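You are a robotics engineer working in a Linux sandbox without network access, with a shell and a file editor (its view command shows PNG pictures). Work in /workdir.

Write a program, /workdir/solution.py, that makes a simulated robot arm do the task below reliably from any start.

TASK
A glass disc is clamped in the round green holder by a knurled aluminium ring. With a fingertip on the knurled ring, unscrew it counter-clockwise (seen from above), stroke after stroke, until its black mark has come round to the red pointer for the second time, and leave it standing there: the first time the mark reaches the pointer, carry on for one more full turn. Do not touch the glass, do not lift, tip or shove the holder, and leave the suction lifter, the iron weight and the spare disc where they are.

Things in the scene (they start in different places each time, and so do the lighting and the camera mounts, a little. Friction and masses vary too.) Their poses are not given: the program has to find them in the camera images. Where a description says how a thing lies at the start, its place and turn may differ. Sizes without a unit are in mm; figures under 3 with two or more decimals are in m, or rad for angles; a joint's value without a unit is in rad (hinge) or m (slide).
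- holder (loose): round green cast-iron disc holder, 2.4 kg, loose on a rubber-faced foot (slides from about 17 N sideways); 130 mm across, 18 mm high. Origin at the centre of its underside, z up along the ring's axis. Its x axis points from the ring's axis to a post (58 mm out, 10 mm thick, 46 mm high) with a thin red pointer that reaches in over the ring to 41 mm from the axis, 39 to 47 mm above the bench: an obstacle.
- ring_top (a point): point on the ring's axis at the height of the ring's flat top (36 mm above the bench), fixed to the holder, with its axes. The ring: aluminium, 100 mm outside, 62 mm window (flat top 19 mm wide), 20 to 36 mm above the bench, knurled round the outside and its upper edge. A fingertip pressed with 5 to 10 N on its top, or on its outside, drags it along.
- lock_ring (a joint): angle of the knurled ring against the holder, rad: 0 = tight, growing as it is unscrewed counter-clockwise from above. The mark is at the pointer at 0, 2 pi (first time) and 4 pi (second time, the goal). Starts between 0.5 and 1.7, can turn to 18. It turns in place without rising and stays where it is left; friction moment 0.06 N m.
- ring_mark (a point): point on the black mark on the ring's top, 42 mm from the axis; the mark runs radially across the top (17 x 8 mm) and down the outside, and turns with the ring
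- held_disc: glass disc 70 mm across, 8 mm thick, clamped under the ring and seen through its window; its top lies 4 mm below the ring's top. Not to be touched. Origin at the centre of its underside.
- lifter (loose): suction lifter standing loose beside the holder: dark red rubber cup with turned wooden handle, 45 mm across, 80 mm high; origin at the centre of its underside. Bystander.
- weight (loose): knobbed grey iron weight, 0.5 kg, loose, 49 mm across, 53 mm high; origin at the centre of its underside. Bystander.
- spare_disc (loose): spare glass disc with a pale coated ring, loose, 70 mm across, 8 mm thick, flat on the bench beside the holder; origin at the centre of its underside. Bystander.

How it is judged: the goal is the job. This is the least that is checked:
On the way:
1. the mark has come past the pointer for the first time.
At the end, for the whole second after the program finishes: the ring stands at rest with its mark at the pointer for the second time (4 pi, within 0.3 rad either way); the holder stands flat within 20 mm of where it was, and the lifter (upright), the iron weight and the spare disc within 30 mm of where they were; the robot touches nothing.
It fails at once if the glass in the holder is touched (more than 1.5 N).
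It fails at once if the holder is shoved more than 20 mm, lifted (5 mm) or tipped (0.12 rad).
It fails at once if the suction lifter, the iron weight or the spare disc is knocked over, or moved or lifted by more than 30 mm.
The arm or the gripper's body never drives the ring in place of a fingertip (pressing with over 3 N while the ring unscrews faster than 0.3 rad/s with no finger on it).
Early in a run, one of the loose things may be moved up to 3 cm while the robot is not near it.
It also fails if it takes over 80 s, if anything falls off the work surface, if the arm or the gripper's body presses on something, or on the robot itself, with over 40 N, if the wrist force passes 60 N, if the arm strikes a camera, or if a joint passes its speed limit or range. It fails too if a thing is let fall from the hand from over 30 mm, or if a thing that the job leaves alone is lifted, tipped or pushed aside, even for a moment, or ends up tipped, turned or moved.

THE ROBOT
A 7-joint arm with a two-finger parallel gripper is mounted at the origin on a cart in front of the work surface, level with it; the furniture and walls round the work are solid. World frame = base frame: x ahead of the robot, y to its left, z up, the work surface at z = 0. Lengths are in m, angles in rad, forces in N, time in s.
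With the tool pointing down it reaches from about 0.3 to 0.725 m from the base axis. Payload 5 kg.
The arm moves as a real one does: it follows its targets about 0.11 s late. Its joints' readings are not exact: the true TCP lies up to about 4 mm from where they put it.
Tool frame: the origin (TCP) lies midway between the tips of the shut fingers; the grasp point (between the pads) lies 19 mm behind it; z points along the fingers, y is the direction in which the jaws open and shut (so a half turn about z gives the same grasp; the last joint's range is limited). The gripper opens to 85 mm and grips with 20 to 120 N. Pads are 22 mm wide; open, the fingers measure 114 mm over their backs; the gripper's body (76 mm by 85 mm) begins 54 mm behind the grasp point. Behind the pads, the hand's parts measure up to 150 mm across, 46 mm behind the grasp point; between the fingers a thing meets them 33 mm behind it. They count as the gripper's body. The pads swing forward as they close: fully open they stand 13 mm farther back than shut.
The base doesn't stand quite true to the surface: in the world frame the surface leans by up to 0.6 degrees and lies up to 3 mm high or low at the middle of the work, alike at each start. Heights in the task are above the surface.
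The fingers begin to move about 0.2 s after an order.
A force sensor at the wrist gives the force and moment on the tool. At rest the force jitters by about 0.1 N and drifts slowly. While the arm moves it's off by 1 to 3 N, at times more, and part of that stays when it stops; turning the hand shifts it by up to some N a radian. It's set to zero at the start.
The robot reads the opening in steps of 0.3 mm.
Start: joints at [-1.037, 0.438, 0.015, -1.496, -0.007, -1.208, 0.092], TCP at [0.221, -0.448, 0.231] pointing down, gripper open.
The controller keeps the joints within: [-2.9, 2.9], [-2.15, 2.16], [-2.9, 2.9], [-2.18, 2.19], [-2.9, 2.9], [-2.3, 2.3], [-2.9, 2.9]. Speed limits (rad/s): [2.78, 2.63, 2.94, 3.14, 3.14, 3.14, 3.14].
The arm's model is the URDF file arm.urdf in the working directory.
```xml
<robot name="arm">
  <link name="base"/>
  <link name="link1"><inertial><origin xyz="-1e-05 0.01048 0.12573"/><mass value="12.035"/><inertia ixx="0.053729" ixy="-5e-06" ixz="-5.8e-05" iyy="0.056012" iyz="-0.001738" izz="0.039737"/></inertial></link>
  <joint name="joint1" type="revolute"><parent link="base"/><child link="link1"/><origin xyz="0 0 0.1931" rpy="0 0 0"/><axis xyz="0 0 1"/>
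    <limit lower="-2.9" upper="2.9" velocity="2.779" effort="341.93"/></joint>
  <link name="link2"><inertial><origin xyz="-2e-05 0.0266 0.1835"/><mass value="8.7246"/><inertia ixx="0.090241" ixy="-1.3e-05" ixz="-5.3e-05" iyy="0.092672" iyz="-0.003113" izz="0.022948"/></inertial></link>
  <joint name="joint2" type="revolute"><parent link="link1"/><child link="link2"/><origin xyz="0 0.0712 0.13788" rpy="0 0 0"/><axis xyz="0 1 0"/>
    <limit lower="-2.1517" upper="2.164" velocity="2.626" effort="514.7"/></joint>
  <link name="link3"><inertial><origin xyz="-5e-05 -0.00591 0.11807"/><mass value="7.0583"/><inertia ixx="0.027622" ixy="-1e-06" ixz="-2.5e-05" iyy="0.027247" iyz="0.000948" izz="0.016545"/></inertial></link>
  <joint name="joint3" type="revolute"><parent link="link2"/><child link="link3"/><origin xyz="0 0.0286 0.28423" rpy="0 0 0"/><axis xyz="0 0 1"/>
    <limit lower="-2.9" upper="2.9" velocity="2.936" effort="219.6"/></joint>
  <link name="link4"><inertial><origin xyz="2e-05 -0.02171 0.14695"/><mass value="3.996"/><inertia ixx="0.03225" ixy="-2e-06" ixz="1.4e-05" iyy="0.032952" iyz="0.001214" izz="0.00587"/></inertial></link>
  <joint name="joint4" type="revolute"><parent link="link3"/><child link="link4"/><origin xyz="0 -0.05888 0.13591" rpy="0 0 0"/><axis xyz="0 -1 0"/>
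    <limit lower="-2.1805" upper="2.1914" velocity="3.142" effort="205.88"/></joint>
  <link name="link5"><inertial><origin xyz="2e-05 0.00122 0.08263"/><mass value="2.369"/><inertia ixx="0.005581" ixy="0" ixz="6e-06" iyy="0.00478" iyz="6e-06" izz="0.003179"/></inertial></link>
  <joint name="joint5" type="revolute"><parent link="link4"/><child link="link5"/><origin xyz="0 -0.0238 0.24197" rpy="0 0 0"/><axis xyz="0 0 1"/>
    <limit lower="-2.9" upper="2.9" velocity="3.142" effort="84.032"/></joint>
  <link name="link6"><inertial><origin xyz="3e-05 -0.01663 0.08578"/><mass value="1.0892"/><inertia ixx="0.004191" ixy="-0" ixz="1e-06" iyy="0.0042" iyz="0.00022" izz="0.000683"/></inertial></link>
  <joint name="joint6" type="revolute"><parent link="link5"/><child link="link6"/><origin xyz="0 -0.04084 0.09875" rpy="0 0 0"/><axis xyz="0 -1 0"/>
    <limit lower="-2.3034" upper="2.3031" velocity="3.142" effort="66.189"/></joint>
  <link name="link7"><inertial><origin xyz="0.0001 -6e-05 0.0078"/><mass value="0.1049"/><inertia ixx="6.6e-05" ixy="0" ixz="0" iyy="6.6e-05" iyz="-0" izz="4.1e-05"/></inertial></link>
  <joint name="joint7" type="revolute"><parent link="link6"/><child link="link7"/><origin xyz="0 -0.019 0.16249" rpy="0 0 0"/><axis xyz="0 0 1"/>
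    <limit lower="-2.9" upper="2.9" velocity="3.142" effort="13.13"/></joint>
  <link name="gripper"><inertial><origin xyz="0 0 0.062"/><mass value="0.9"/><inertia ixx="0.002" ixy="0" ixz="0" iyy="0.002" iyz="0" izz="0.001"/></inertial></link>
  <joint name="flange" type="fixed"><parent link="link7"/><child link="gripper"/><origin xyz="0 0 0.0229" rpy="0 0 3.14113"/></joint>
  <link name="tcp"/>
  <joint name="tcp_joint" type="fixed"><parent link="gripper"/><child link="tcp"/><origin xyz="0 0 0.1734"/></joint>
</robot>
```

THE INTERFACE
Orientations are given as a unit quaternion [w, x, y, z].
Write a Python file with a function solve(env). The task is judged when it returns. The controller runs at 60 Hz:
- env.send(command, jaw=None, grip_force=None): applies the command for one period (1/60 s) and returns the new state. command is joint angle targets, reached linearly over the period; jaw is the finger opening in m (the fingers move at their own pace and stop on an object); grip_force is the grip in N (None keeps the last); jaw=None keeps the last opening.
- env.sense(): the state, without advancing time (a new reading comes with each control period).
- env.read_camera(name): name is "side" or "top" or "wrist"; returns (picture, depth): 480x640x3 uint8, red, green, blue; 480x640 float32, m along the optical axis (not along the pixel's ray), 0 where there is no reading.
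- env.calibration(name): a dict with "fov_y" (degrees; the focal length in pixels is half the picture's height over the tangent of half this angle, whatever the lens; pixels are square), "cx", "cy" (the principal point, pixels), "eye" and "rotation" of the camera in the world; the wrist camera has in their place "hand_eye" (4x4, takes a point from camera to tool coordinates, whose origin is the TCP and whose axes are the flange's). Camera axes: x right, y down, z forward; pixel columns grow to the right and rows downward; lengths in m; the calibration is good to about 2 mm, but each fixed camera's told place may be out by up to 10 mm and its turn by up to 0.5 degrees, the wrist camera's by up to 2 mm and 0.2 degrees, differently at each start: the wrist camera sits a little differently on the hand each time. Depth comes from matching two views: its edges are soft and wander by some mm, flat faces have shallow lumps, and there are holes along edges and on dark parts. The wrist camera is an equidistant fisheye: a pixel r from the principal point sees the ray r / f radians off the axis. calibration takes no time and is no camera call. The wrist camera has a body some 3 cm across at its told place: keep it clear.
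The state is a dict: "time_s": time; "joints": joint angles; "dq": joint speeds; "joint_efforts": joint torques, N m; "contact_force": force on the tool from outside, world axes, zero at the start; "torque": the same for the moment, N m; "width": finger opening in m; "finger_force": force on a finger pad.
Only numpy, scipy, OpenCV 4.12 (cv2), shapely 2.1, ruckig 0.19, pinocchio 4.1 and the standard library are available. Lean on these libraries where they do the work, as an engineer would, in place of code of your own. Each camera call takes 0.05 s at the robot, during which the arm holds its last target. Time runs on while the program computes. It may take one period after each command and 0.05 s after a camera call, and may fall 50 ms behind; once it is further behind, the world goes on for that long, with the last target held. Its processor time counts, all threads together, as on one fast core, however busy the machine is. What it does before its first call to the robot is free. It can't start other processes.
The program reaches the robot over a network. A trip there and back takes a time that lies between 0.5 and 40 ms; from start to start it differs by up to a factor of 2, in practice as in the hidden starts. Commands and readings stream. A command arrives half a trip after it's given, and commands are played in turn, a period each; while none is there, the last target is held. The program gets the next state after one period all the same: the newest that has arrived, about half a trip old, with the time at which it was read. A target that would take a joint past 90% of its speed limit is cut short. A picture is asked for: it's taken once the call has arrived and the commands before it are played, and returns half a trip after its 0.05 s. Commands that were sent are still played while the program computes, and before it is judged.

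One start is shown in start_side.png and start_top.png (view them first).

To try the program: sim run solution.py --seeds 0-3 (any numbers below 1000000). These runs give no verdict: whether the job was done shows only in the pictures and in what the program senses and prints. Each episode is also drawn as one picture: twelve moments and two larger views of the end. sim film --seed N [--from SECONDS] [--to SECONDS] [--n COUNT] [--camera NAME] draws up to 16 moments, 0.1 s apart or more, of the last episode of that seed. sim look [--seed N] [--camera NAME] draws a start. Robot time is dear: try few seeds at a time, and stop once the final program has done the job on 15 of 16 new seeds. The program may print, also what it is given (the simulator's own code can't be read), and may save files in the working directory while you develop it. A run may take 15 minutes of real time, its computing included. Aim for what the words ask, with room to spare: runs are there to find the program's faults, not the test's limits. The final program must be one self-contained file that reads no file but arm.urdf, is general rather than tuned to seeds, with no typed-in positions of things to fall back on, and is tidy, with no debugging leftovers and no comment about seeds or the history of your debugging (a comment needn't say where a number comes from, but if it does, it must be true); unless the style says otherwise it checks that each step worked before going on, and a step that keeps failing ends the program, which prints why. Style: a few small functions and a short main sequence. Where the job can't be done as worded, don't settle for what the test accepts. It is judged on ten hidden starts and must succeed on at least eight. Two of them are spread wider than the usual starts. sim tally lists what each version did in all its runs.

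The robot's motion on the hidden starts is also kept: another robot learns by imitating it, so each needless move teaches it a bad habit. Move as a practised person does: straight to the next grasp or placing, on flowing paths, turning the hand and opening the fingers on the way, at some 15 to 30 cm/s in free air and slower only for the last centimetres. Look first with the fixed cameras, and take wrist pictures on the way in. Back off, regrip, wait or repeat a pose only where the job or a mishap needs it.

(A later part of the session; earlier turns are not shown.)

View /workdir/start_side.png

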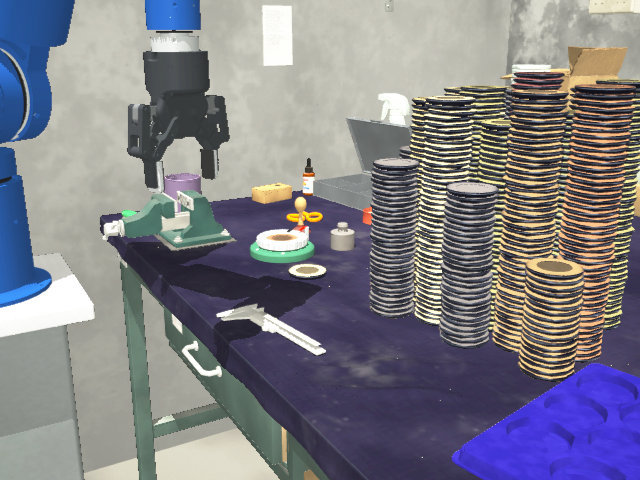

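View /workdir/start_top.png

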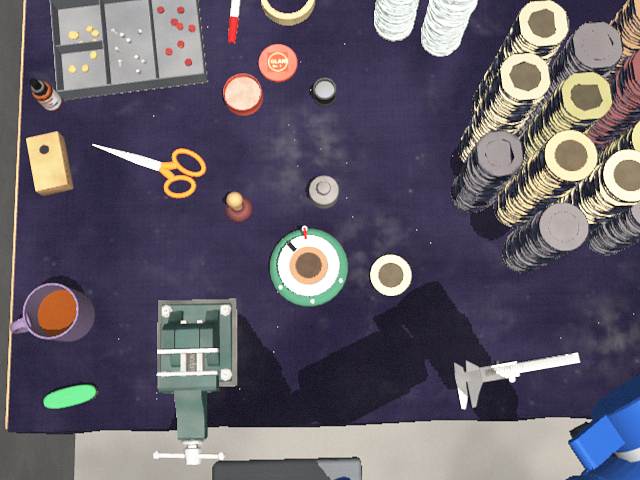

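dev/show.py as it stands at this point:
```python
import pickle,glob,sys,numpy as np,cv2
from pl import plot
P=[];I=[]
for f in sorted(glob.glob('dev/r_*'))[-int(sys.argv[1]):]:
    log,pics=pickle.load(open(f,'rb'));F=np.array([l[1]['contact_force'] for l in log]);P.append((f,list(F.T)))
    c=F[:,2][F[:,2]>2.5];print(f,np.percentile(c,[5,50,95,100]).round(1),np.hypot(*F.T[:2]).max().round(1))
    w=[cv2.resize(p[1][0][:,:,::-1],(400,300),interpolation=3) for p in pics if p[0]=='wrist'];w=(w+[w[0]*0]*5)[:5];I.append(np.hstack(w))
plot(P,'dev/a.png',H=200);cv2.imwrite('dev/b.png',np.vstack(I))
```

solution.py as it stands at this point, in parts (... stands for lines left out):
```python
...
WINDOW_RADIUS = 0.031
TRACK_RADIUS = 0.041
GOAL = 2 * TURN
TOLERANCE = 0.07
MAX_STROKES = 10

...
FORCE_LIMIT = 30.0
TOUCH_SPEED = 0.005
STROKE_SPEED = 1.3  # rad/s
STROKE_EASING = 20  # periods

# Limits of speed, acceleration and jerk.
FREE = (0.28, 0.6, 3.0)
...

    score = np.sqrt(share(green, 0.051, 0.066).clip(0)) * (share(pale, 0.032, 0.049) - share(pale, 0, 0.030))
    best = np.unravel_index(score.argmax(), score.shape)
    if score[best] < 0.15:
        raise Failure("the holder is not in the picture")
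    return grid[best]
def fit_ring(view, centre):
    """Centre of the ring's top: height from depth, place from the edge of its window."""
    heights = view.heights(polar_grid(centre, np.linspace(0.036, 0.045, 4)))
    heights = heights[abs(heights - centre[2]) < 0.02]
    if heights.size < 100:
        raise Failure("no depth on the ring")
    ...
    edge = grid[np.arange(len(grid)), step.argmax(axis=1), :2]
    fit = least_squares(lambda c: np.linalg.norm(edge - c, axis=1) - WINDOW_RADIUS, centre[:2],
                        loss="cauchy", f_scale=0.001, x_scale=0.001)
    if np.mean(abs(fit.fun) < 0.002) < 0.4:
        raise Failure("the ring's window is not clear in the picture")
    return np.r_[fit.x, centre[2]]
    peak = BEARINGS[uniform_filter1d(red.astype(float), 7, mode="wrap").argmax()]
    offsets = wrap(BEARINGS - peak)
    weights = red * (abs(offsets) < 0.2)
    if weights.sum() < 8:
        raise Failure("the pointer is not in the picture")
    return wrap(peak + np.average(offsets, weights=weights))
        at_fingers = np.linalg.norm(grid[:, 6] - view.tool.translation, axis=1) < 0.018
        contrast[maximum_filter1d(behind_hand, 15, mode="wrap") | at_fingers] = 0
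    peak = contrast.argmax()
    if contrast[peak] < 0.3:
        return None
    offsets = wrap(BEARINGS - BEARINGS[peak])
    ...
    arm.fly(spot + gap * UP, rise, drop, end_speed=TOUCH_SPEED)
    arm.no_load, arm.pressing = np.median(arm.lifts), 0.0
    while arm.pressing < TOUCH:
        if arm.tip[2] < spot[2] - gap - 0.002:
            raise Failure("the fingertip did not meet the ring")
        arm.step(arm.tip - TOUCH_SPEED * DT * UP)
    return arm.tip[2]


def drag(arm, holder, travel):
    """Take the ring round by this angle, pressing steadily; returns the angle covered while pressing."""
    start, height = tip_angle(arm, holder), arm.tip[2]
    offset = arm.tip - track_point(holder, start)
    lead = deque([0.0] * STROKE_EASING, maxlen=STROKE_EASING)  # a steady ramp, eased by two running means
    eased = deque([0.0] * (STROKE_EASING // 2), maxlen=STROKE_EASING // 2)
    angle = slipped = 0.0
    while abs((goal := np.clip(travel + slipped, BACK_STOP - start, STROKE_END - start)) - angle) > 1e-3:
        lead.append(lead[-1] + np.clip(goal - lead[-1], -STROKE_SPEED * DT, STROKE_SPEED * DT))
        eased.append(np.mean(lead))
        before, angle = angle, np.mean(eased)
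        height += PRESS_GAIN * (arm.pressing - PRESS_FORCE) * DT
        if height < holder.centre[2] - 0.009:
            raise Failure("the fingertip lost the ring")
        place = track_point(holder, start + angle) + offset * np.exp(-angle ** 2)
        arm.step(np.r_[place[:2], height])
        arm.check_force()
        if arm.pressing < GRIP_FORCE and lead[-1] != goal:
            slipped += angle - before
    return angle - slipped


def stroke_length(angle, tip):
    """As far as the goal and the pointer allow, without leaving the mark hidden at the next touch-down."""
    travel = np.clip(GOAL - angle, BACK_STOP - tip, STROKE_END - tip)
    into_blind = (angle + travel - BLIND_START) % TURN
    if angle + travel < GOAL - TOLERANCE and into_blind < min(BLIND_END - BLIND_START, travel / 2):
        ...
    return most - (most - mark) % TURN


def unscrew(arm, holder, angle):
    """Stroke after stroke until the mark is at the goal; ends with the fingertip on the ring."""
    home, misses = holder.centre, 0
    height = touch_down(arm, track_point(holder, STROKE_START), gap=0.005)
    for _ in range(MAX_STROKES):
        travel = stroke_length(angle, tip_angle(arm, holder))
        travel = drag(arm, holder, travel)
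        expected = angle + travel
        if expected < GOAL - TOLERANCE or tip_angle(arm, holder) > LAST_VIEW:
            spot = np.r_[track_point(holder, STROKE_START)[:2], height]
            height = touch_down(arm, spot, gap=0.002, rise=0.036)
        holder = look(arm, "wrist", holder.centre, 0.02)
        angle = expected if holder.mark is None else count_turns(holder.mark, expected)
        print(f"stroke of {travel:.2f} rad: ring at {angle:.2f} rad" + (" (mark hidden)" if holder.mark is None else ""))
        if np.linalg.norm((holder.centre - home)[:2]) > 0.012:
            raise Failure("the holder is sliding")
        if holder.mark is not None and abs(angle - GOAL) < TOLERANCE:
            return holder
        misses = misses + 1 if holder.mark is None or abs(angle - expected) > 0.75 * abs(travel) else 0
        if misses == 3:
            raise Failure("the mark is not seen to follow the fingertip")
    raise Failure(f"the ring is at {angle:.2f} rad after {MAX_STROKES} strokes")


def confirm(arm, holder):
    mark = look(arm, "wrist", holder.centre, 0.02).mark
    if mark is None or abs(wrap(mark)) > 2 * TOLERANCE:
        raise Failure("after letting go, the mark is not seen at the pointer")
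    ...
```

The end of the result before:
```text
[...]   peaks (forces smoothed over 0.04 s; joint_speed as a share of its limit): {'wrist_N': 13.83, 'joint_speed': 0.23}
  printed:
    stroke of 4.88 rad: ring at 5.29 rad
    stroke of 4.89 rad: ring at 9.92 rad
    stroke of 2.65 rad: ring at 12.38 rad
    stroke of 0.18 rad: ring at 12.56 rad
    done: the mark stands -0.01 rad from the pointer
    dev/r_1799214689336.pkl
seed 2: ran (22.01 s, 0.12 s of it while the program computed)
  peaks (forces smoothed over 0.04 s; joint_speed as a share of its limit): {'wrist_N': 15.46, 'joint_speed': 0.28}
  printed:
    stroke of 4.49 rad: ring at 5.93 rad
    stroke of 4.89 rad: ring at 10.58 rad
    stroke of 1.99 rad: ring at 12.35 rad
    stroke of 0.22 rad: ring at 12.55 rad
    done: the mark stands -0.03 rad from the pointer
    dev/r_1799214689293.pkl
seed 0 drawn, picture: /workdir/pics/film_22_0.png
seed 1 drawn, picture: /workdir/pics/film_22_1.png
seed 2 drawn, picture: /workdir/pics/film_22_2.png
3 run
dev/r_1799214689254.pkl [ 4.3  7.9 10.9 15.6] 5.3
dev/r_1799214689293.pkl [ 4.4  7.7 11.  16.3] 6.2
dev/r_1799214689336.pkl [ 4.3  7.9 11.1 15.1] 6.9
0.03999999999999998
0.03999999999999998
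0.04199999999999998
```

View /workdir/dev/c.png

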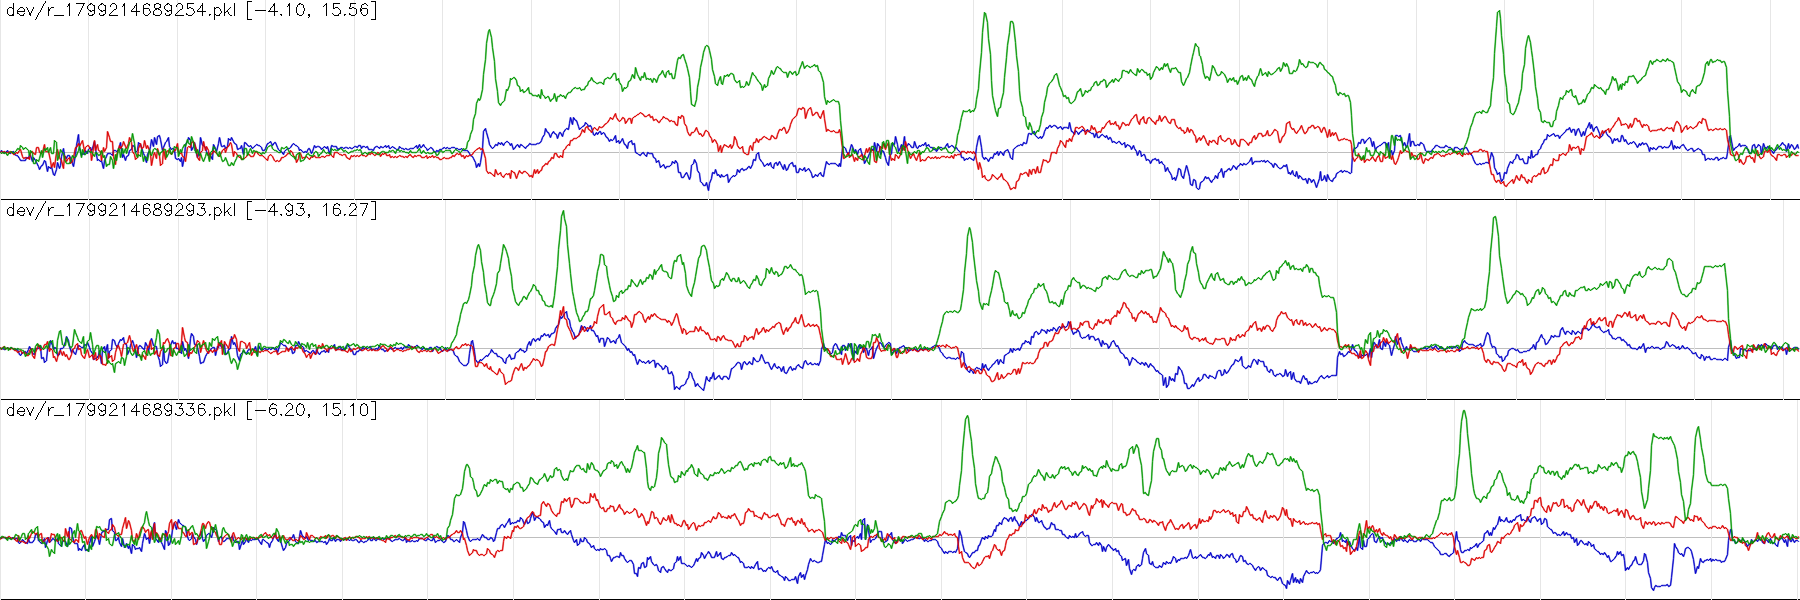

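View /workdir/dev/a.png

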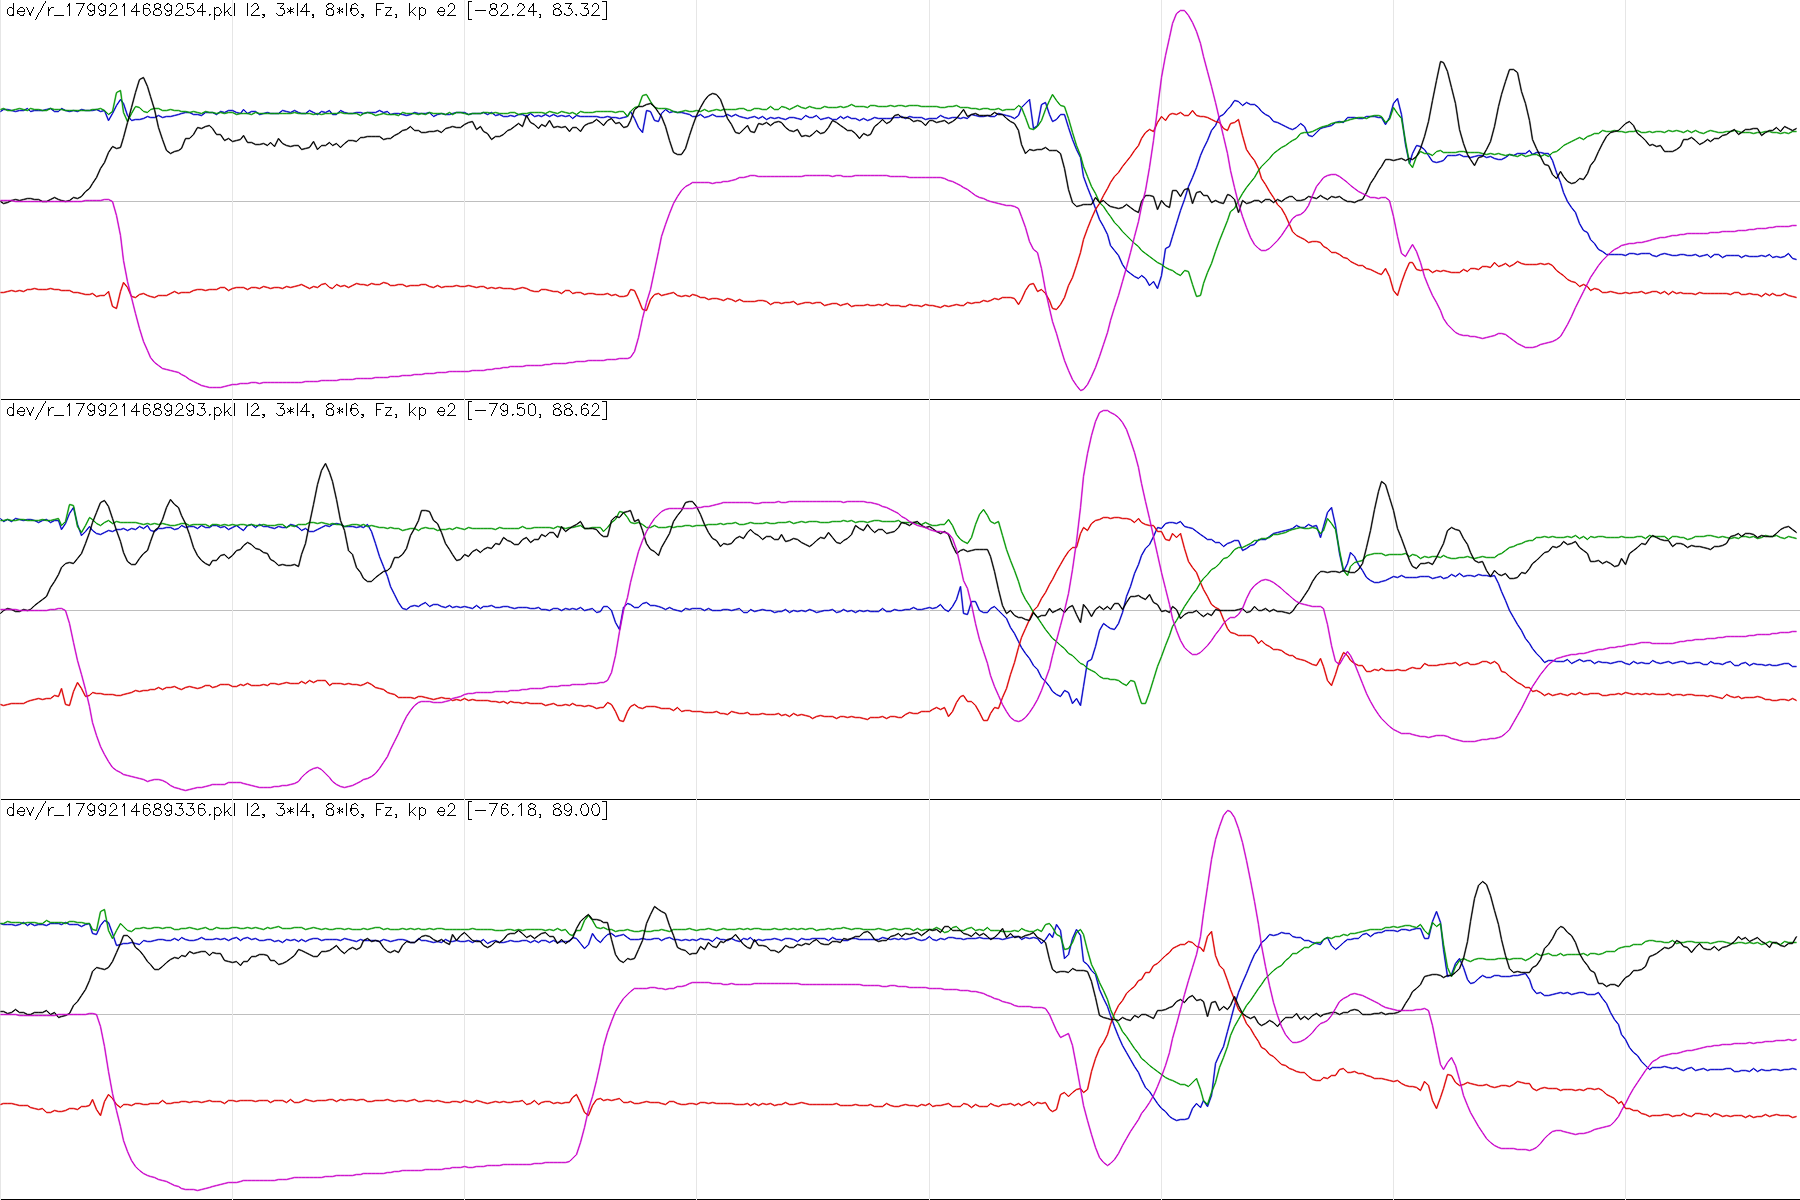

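```bash
cd /workdir; python3 - <<'E'
s=open('solution.py').read()
s=s.replace("OBS=.35\nTOUCH=3.\n","TOUCH_FORCE = 3.0\n").replace("OBS *","0.35 *").replace("< TOUCH:","< TOUCH_FORCE:").replace("TOLERANCE = 0.07","TOLERANCE = 0.1")
s=s.replace("abs(heights - centre[2]) < 0.02]","abs(heights - centre[2]) < 0.03]")
s=s.replace("if arm.tip[2] < spot[2] - gap - 0.002:","if arm.tip[2] < spot[2] - 0.007:").replace("gap=0.005","gap=0.004")
a=s.index("def drag");b=s.index("def stroke_length")
s=s[:a]+'''def drag(arm, holder, travel):
    """Take the ring round by this angle, pressing steadily; returns the angle covered while pressing."""
    start, height = tip_angle(arm, holder), arm.tip[2]
    offset = arm.tip - track_point(holder, start)
    ramp, eased = deque([0.0] * 20, maxlen=20), deque([0.0] * 10, maxlen=10)  # running means round off the ramp
    angle = slipped = 0.0
    while True:
        goal = np.clip(travel + slipped, BACK_STOP - start, STROKE_END - start)
        if abs(goal - angle) < 1e-3:
            return angle - slipped
        advance = np.clip(goal - ramp[-1], -STROKE_SPEED * DT, STROKE_SPEED * DT)
        ramp.append(ramp[-1] + advance)
        eased.append(np.mean(ramp))
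        before, angle = angle, np.mean(eased)
        height += PRESS_GAIN * (arm.pressing - PRESS_FORCE) * DT
        if height < holder.centre[2] - 0.009:
            raise Failure("the fingertip lost the ring")
        place = track_point(holder, start + angle) + offset * np.exp(-angle ** 2)
        arm.step(np.r_[place[:2], height])
        arm.check_force()
        if arm.pressing < GRIP_FORCE and abs(advance) > 1e-3:
            slipped += angle - before


'''+s[b:]
s=s.replace("STROKE_EASING = 20  # periods\n","")
a=s.index("def unscrew");b=s.index("def confirm")
s=s[:a]+'''def unscrew(arm, holder, angle):
    """Stroke after stroke until the mark is at the goal; ends with the fingertip on the ring."""
    home, lag, misses = holder.centre, 0.0, 0  # lag: how far the ring will fall behind in the next stroke
    height = touch_down(arm, track_point(holder, STROKE_START), gap=0.004)
    for _ in range(MAX_STROKES):
        travel = drag(arm, holder, stroke_length(angle - lag, tip_angle(arm, holder)))
        unslipped = angle + travel
        hop = unslipped - lag < GOAL - TOLERANCE or tip_angle(arm, holder) > LAST_VIEW
        if hop:
            height = touch_down(arm, np.r_[track_point(holder, STROKE_START)[:2], height], gap=0.002, rise=0.036)
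        holder = look(arm, "wrist", holder.centre, 0.02)
        seen = holder.mark is not None
        angle = count_turns(holder.mark, unslipped) if seen else unslipped - lag
        print(f"stroke of {travel:.2f} rad: ring {'seen' if seen else 'reckoned'} at {angle:.2f} rad")
        if np.linalg.norm((holder.centre - home)[:2]) > 0.012:
            raise Failure("the holder is sliding")
        if seen and abs(angle - GOAL) < TOLERANCE:
            return holder
        misses = 0 if seen and abs(unslipped - angle) < 0.75 * abs(travel) else misses + 1
        if misses == 3:
            raise Failure("the mark is not seen to follow the fingertip")
        lag = np.clip(0.8 * (unslipped - angle), 0, 0.3) if hop and GOAL - angle > 1 else 0.0
    raise Failure(f"the ring is at {angle:.2f} rad after {MAX_STROKES} strokes")


'''+s[b:]
open('solution.py','w').write(s)
E
cat > dev/m.py <<'E'
import sys;sys.path.insert(0,'.')
import pickle,glob,numpy as np,pinocchio as pin
src=open('solution.py').read()
src=src.replace("    if score[best] <","    N.append('score %.2f'%score[best])\n    if score[best] <").replace("    if np.mean(abs(fit.fun) < 0.002)","    N.append('in %.2f'%np.mean(abs(fit.fun)<.002))\n    if np.mean(abs(fit.fun) < 0.002)").replace("    if weights.sum() < 8","    N.append('red %d'%weights.sum())\n    if weights.sum() < 8").replace("    if contrast[peak] <","    N.append('con %.2f/%.2f'%(contrast[peak],contrast[abs(wrap(BEARINGS-BEARINGS[peak]))>.3].max()))\n    if contrast[peak] <")
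N=[];exec(src)
M=pin.buildModelFromUrdf('arm.urdf');Dt=M.createData();F=M.getFrameId('tcp')
def fk(q):
    pin.framesForwardKinematics(M,Dt,q);return Dt.oMf[F].copy()
for f in sorted(glob.glob('dev/r_*'))[-int(sys.argv[1]):]:
    log,pics=pickle.load(open(f,'rb'));c=np.array([.5,0,.036]);q=np.array([l[1]['joints'] for l in log]);print(f,'q4 min',q[:,3].min().round(2),'q7',q[-1,6].round(2))
    for n,r,cal,st in pics:
        N.clear();v=View(*r,cal,fk(st['joints']) if n=='wrist' else None)
        c=fit_ring(v,fit_ring(v,search_ring(v,np.r_[c[:2],.036],.35 if n=='top' else .06)));p=find_pointer(v,c);m=find_mark(v,c)
        print('  ',n,(c*1e3).round(1),round(p,2),m and round((m-p)%TURN,2),*N, v.tool and round((v.tool.translation[2]-c[2])*1e3,1))
E
cat solution.py dev/wrap.py > dev/logged.py; sim run dev/logged.py --seeds 3-8 | grep -v -e drawn; python3 dev/show.py 6; python3 dev/m.py 9
```

View /workdir/dev/a.png

View /workdir/dev/b.png

```text
seed 3: ran (21.53 s, 0.05 s of it while the program computed)
  peaks (forces smoothed over 0.04 s; joint_speed as a share of its limit): {'wrist_N': 14.8, 'joint_speed': 0.2}
  printed:
    stroke of 4.88 rad: ring seen at 5.56 rad
    stroke of 4.89 rad: ring seen at 10.25 rad
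    stroke of 2.48 rad: ring seen at 12.60 rad
    done: the mark stands +0.04 rad from the pointer
    dev/r_1799214769702.pkl
seed 4: ran (21.03 s, 0.07 s of it while the program computed)
  peaks (forces smoothed over 0.04 s; joint_speed as a share of its limit): {'wrist_N': 13.61, 'joint_speed': 0.23}
  printed:
    stroke of 4.50 rad: ring seen at 5.93 rad
    stroke of 4.82 rad: ring seen at 10.52 rad
    stroke of 2.23 rad: ring seen at 12.58 rad
    done: the mark stands +0.01 rad from the pointer
    dev/r_1799214771213.pkl
seed 5: ran (21.07 s, 0.06 s of it while the program computed)
  peaks (forces smoothed over 0.04 s; joint_speed as a share of its limit): {'wrist_N': 14.36, 'joint_speed': 0.3}
  printed:
    stroke of 4.88 rad: ring seen at 5.61 rad
    stroke of 4.89 rad: ring seen at 10.27 rad
    stroke of 2.48 rad: ring seen at 12.62 rad
    done: the mark stands +0.06 rad from the pointer
    dev/r_1799214771165.pkl
seed 6: ran (21.88 s, 0.06 s of it while the program computed)
  peaks (forces smoothed over 0.04 s; joint_speed as a share of its limit): {'wrist_N': 13.99, 'joint_speed': 0.3}
  printed:
    stroke of 4.88 rad: ring seen at 5.22 rad
    stroke of 4.89 rad: ring seen at 9.90 rad
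    stroke of 2.84 rad: ring seen at 12.56 rad
    done: the mark stands -0.00 rad from the pointer
    dev/r_1799214771593.pkl
seed 7: ran (21.07 s)
  peaks (forces smoothed over 0.04 s; joint_speed as a share of its limit): {'wrist_N': 12.46, 'joint_speed': 0.24}
  printed:
    stroke of 4.46 rad: ring seen at 5.96 rad
    stroke of 4.84 rad: ring seen at 10.56 rad
    stroke of 2.20 rad: ring seen at 12.59 rad
    done: the mark stands +0.02 rad from the pointer
    dev/r_1799214795451.pkl
seed 8: ran (21.59 s)
  peaks (forces smoothed over 0.04 s; joint_speed as a share of its limit): {'wrist_N': 16.51, 'joint_speed': 0.28}
  printed:
    stroke of 4.73 rad: ring seen at 5.44 rad
    stroke of 4.89 rad: ring seen at 10.10 rad
    stroke of 2.65 rad: ring seen at 12.59 rad
    done: the mark stands +0.03 rad from the pointer
    dev/r_1799214797072.pkl
6 run
dev/r_1799214769702.pkl [ 4.1  7.8 10.9 15.4] 6.1
dev/r_1799214771165.pkl [ 4.6  7.6 10.1 15.7] 5.1
dev/r_1799214771213.pkl [ 4.3  8.  10.3 14.6] 5.1
dev/r_1799214771593.pkl [ 4.4  8.1 10.4 14.3] 5.4
dev/r_1799214795451.pkl [ 4.3  7.9 10.5 14. ] 5.2
dev/r_1799214797072.pkl [ 4.4  7.9 11.4 18. ] 6.4
dev/r_1799214689254.pkl q4 min -1.69 q7 1.91
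   top [ 585.5 -117.1   37.3] -0.26 1.53 score 0.86 in 1.00 in 1.00 red 47 con 1.27/0.03 None
   wrist [ 580.8 -119.7   41.4] -0.21 1.51 score 0.61 in 1.00 in 1.00 red 61 con 1.84/0.00 31.9
   wrist [ 580.7 -119.6   41.2] -0.2 5.98 score 0.56 in 1.00 in 1.00 red 68 con 1.83/0.38 -0.8
   wrist [ 580.6 -119.7   41.3] -0.2 4.31 score 0.56 in 1.00 in 1.00 red 67 con 1.80/0.38 -0.8
   wrist [ 579.5 -118.8   41.6] -0.21 6.1 score 0.58 in 1.00 in 1.00 red 64 con 1.68/0.01 -2.0
   wrist [ 579.4 -118.8   41.6] -0.21 6.27 score 0.56 in 1.00 in 1.00 red 63 con 2.00/0.01 -2.0
   wrist [ 579.7 -118.8   41.6] -0.22 6.27 score 0.64 in 1.00 in 1.00 red 65 con 1.67/0.04 37.3
dev/r_1799214689293.pkl q4 min -1.66 q7 2.04
   top [606.5 -76.4  42.3] -0.3 1.66 score 0.85 in 1.00 in 1.00 red 44 con 1.27/0.06 None
   wrist [600.1 -80.3  40. ] -0.26 1.64 score 0.63 in 1.00 in 1.00 red 62 con 0.74/0.03 33.4
   wrist [600.  -80.4  40.1] -0.25 5.93 score 0.55 in 1.00 in 1.00 red 67 con 2.04/0.13 0.5
   wrist [600.  -80.5  40.1] -0.25 4.29 score 0.55 in 1.00 in 1.00 red 67 con 1.88/0.09 0.4
   wrist [599.3 -80.   40.1] -0.26 6.06 score 0.57 in 1.00 in 1.00 red 61 con 1.32/0.01 -0.3
   wrist [599.1 -80.   40.1] -0.26 6.26 score 0.57 in 1.00 in 1.00 red 66 con 1.53/0.02 -0.4
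   wrist [599.3 -79.8  39.9] -0.27 6.26 score 0.63 in 0.99 in 0.99 red 65 con 1.55/0.05 39.0
dev/r_1799214689336.pkl q4 min -1.83 q7 1.61
   top [533.9 -52.2  33. ] 0.09 0.66 score 0.87 in 1.00 in 1.00 red 54 con 1.36/0.03 None
   wrist [543.2 -66.7  40.3] 0.11 0.66 score 0.62 in 1.00 in 1.00 red 60 con 1.19/0.04 32.9
   wrist [543.2 -67.   40.3] 0.13 5.29 score 0.55 in 1.00 in 1.00 red 62 con 1.16/0.10 -0.3
   wrist [543.2 -67.1  40.3] 0.13 3.64 score 0.56 in 1.00 in 1.00 red 62 con 1.17/0.12 -0.4
   wrist [541.7 -67.   40.5] 0.13 6.1 score 0.40 in 0.76 in 0.77 red 70 con 1.87/0.01 -1.5
   wrist [541.4 -66.9  40.6] 0.12 6.27 score 0.36 in 0.69 in 0.70 red 69 con 2.09/0.01 -1.3
   wrist [541.9 -66.9  40.4] 0.12 6.27 score 0.53 in 0.88 in 0.88 red 68 con 1.94/0.01 38.6
dev/r_1799214769702.pkl q4 min -1.82 q7 1.18
   top [ 507.4 -174.2   40.1] 0.23 0.84 score 0.89 in 1.00 in 1.00 red 52 con 0.72/0.02 None
   wrist [ 508.  -170.    40.4] 0.27 0.83 score 0.62 in 0.94 in 0.96 red 63 con 1.70/0.02 32.9
   wrist [ 508.1 -170.    40.4] 0.27 5.56 score 0.55 in 0.99 in 0.99 red 67 con 1.72/0.01 -0.8
   wrist [ 508.1 -170.    40.5] 0.27 3.96 score 0.55 in 0.99 in 0.98 red 67 con 1.01/0.02 -0.8
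   wrist [ 506.5 -170.    40.7] 0.27 0.04 score 0.39 in 0.76 in 0.76 red 67 con 1.87/0.01 -1.6
   wrist [ 506.7 -169.8   40.5] 0.26 0.04 score 0.60 in 1.00 in 1.00 red 68 con 1.47/0.01 38.3
dev/r_1799214771165.pkl q4 min -1.84 q7 1.89
   top [458.5 -66.4  24.4] -0.32 0.96 score 0.86 in 0.98 in 1.00 red 47 con 0.90/0.01 None
   wrist [458.1 -70.3  37.5] -0.28 0.96 score 0.60 in 1.00 in 1.00 red 65 con 1.83/0.04 35.8
   wrist [458.2 -70.5  37.7] -0.27 5.61 score 0.50 in 1.00 in 1.00 red 69 con 1.86/0.01 1.4
   wrist [458.2 -70.5  37.8] -0.27 3.99 score 0.50 in 1.00 in 1.00 red 69 con 2.03/0.00 1.5
   wrist [457.3 -70.   37.9] -0.27 0.05 score 0.44 in 1.00 in 1.00 red 64 con 2.15/0.01 0.4
   wrist [457.5 -69.8  37.6] -0.28 0.06 score 0.62 in 1.00 in 1.00 red 63 con 2.11/0.02 40.4
dev/r_1799214771213.pkl q4 min -1.67 q7 1.68
   top [582.7 -76.8  29. ] 0.01 1.66 score 0.85 in 1.00 in 1.00 red 57 con 1.22/0.01 None
   wrist [591.7 -82.5  38.6] 0.05 1.64 score 0.60 in 1.00 in 1.00 red 61 con 1.70/0.02 34.8
   wrist [591.8 -82.7  38.6] 0.06 5.93 score 0.53 in 1.00 in 1.00 red 65 con 1.32/0.26 1.8
   wrist [591.8 -82.8  38.6] 0.06 4.24 score 0.53 in 1.00 in 1.00 red 65 con 1.08/0.32 1.7
   wrist [590.7 -82.3  38.8] 0.06 0.01 score 0.49 in 0.97 in 0.96 red 63 con 1.72/0.00 0.7
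   wrist [590.8 -82.1  38.6] 0.05 0.01 score 0.62 in 1.00 in 1.00 red 65 con 1.53/0.01 40.2
dev/r_1799214771593.pkl q4 min -1.9 q7 1.92
   top [ 520.7 -106.4   38.1] -0.28 0.55 score 0.87 in 1.00 in 1.00 red 46 con 0.78/0.01 None
   wrist [ 520.7 -106.1   40.5] -0.24 0.55 score 0.63 in 1.00 in 1.00 red 60 con 2.08/0.01 32.7
   wrist [ 520.7 -106.2   40.6] -0.24 5.22 score 0.56 in 1.00 in 1.00 red 66 con 1.27/0.01 -0.8
   wrist [ 520.7 -106.2   40.6] -0.24 3.62 score 0.56 in 1.00 in 1.00 red 66 con 1.97/0.55 -0.7
   wrist [ 519.5 -105.6   41. ] -0.23 6.28 score 0.37 in 0.67 in 0.68 red 65 con 2.26/0.00 -1.9
   wrist [ 519.9 -105.6   40.7] -0.24 6.28 score 0.54 in 0.93 in 0.94 red 63 con 2.05/0.00 38.1
dev/r_1799214795451.pkl q4 min -1.82 q7 1.62
   top [543.7 -86.3  34.2] 0.02 1.69 score 0.87 in 1.00 in 1.00 red 50 con 0.94/0.00 None
   wrist [542.3 -89.8  39.8] 0.05 1.67 score 0.62 in 1.00 in 1.00 red 63 con 1.95/0.04 33.4
   wrist [542.4 -89.9  39.9] 0.06 5.96 score 0.54 in 1.00 in 1.00 red 68 con 1.22/0.33 0.0
   wrist [542.4 -89.9  39.9] 0.06 4.28 score 0.54 in 1.00 in 1.00 red 67 con 1.50/0.28 0.0
   wrist [541.6 -89.3  40. ] 0.06 0.02 score 0.44 in 0.99 in 0.99 red 62 con 2.12/0.07 -0.9
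   wrist [541.7 -89.1  39.8] 0.05 0.02 score 0.63 in 1.00 in 1.00 red 66 con 1.75/0.06 38.9
dev/r_1799214797072.pkl q4 min -1.69 q7 1.73
   top [ 488.  -102.4   42.8] -0.17 0.8 score 0.89 in 1.00 in 1.00 red 49 con 0.95/0.01 None
   wrist [ 490.9 -101.2   39.5] -0.12 0.8 score 0.60 in 1.00 in 1.00 red 62 con 2.15/0.00 33.6
   wrist [ 491.2 -101.3   39.7] -0.11 5.44 score 0.54 in 1.00 in 1.00 red 71 con 1.95/0.01 -0.1
   wrist [ 491.2 -101.3   39.6] -0.11 3.81 score 0.54 in 1.00 in 1.00 red 70 con 2.03/0.01 -0.2
   wrist [ 489.8 -101.2   39.8] -0.11 0.03 score 0.39 in 0.84 in 0.88 red 72 con 2.04/0.01 -1.1
   wrist [ 490.  -100.9   39.4] -0.12 0.03 score 0.61 in 1.00 in 1.00 red 68 con 2.06/0.01 39.0
```

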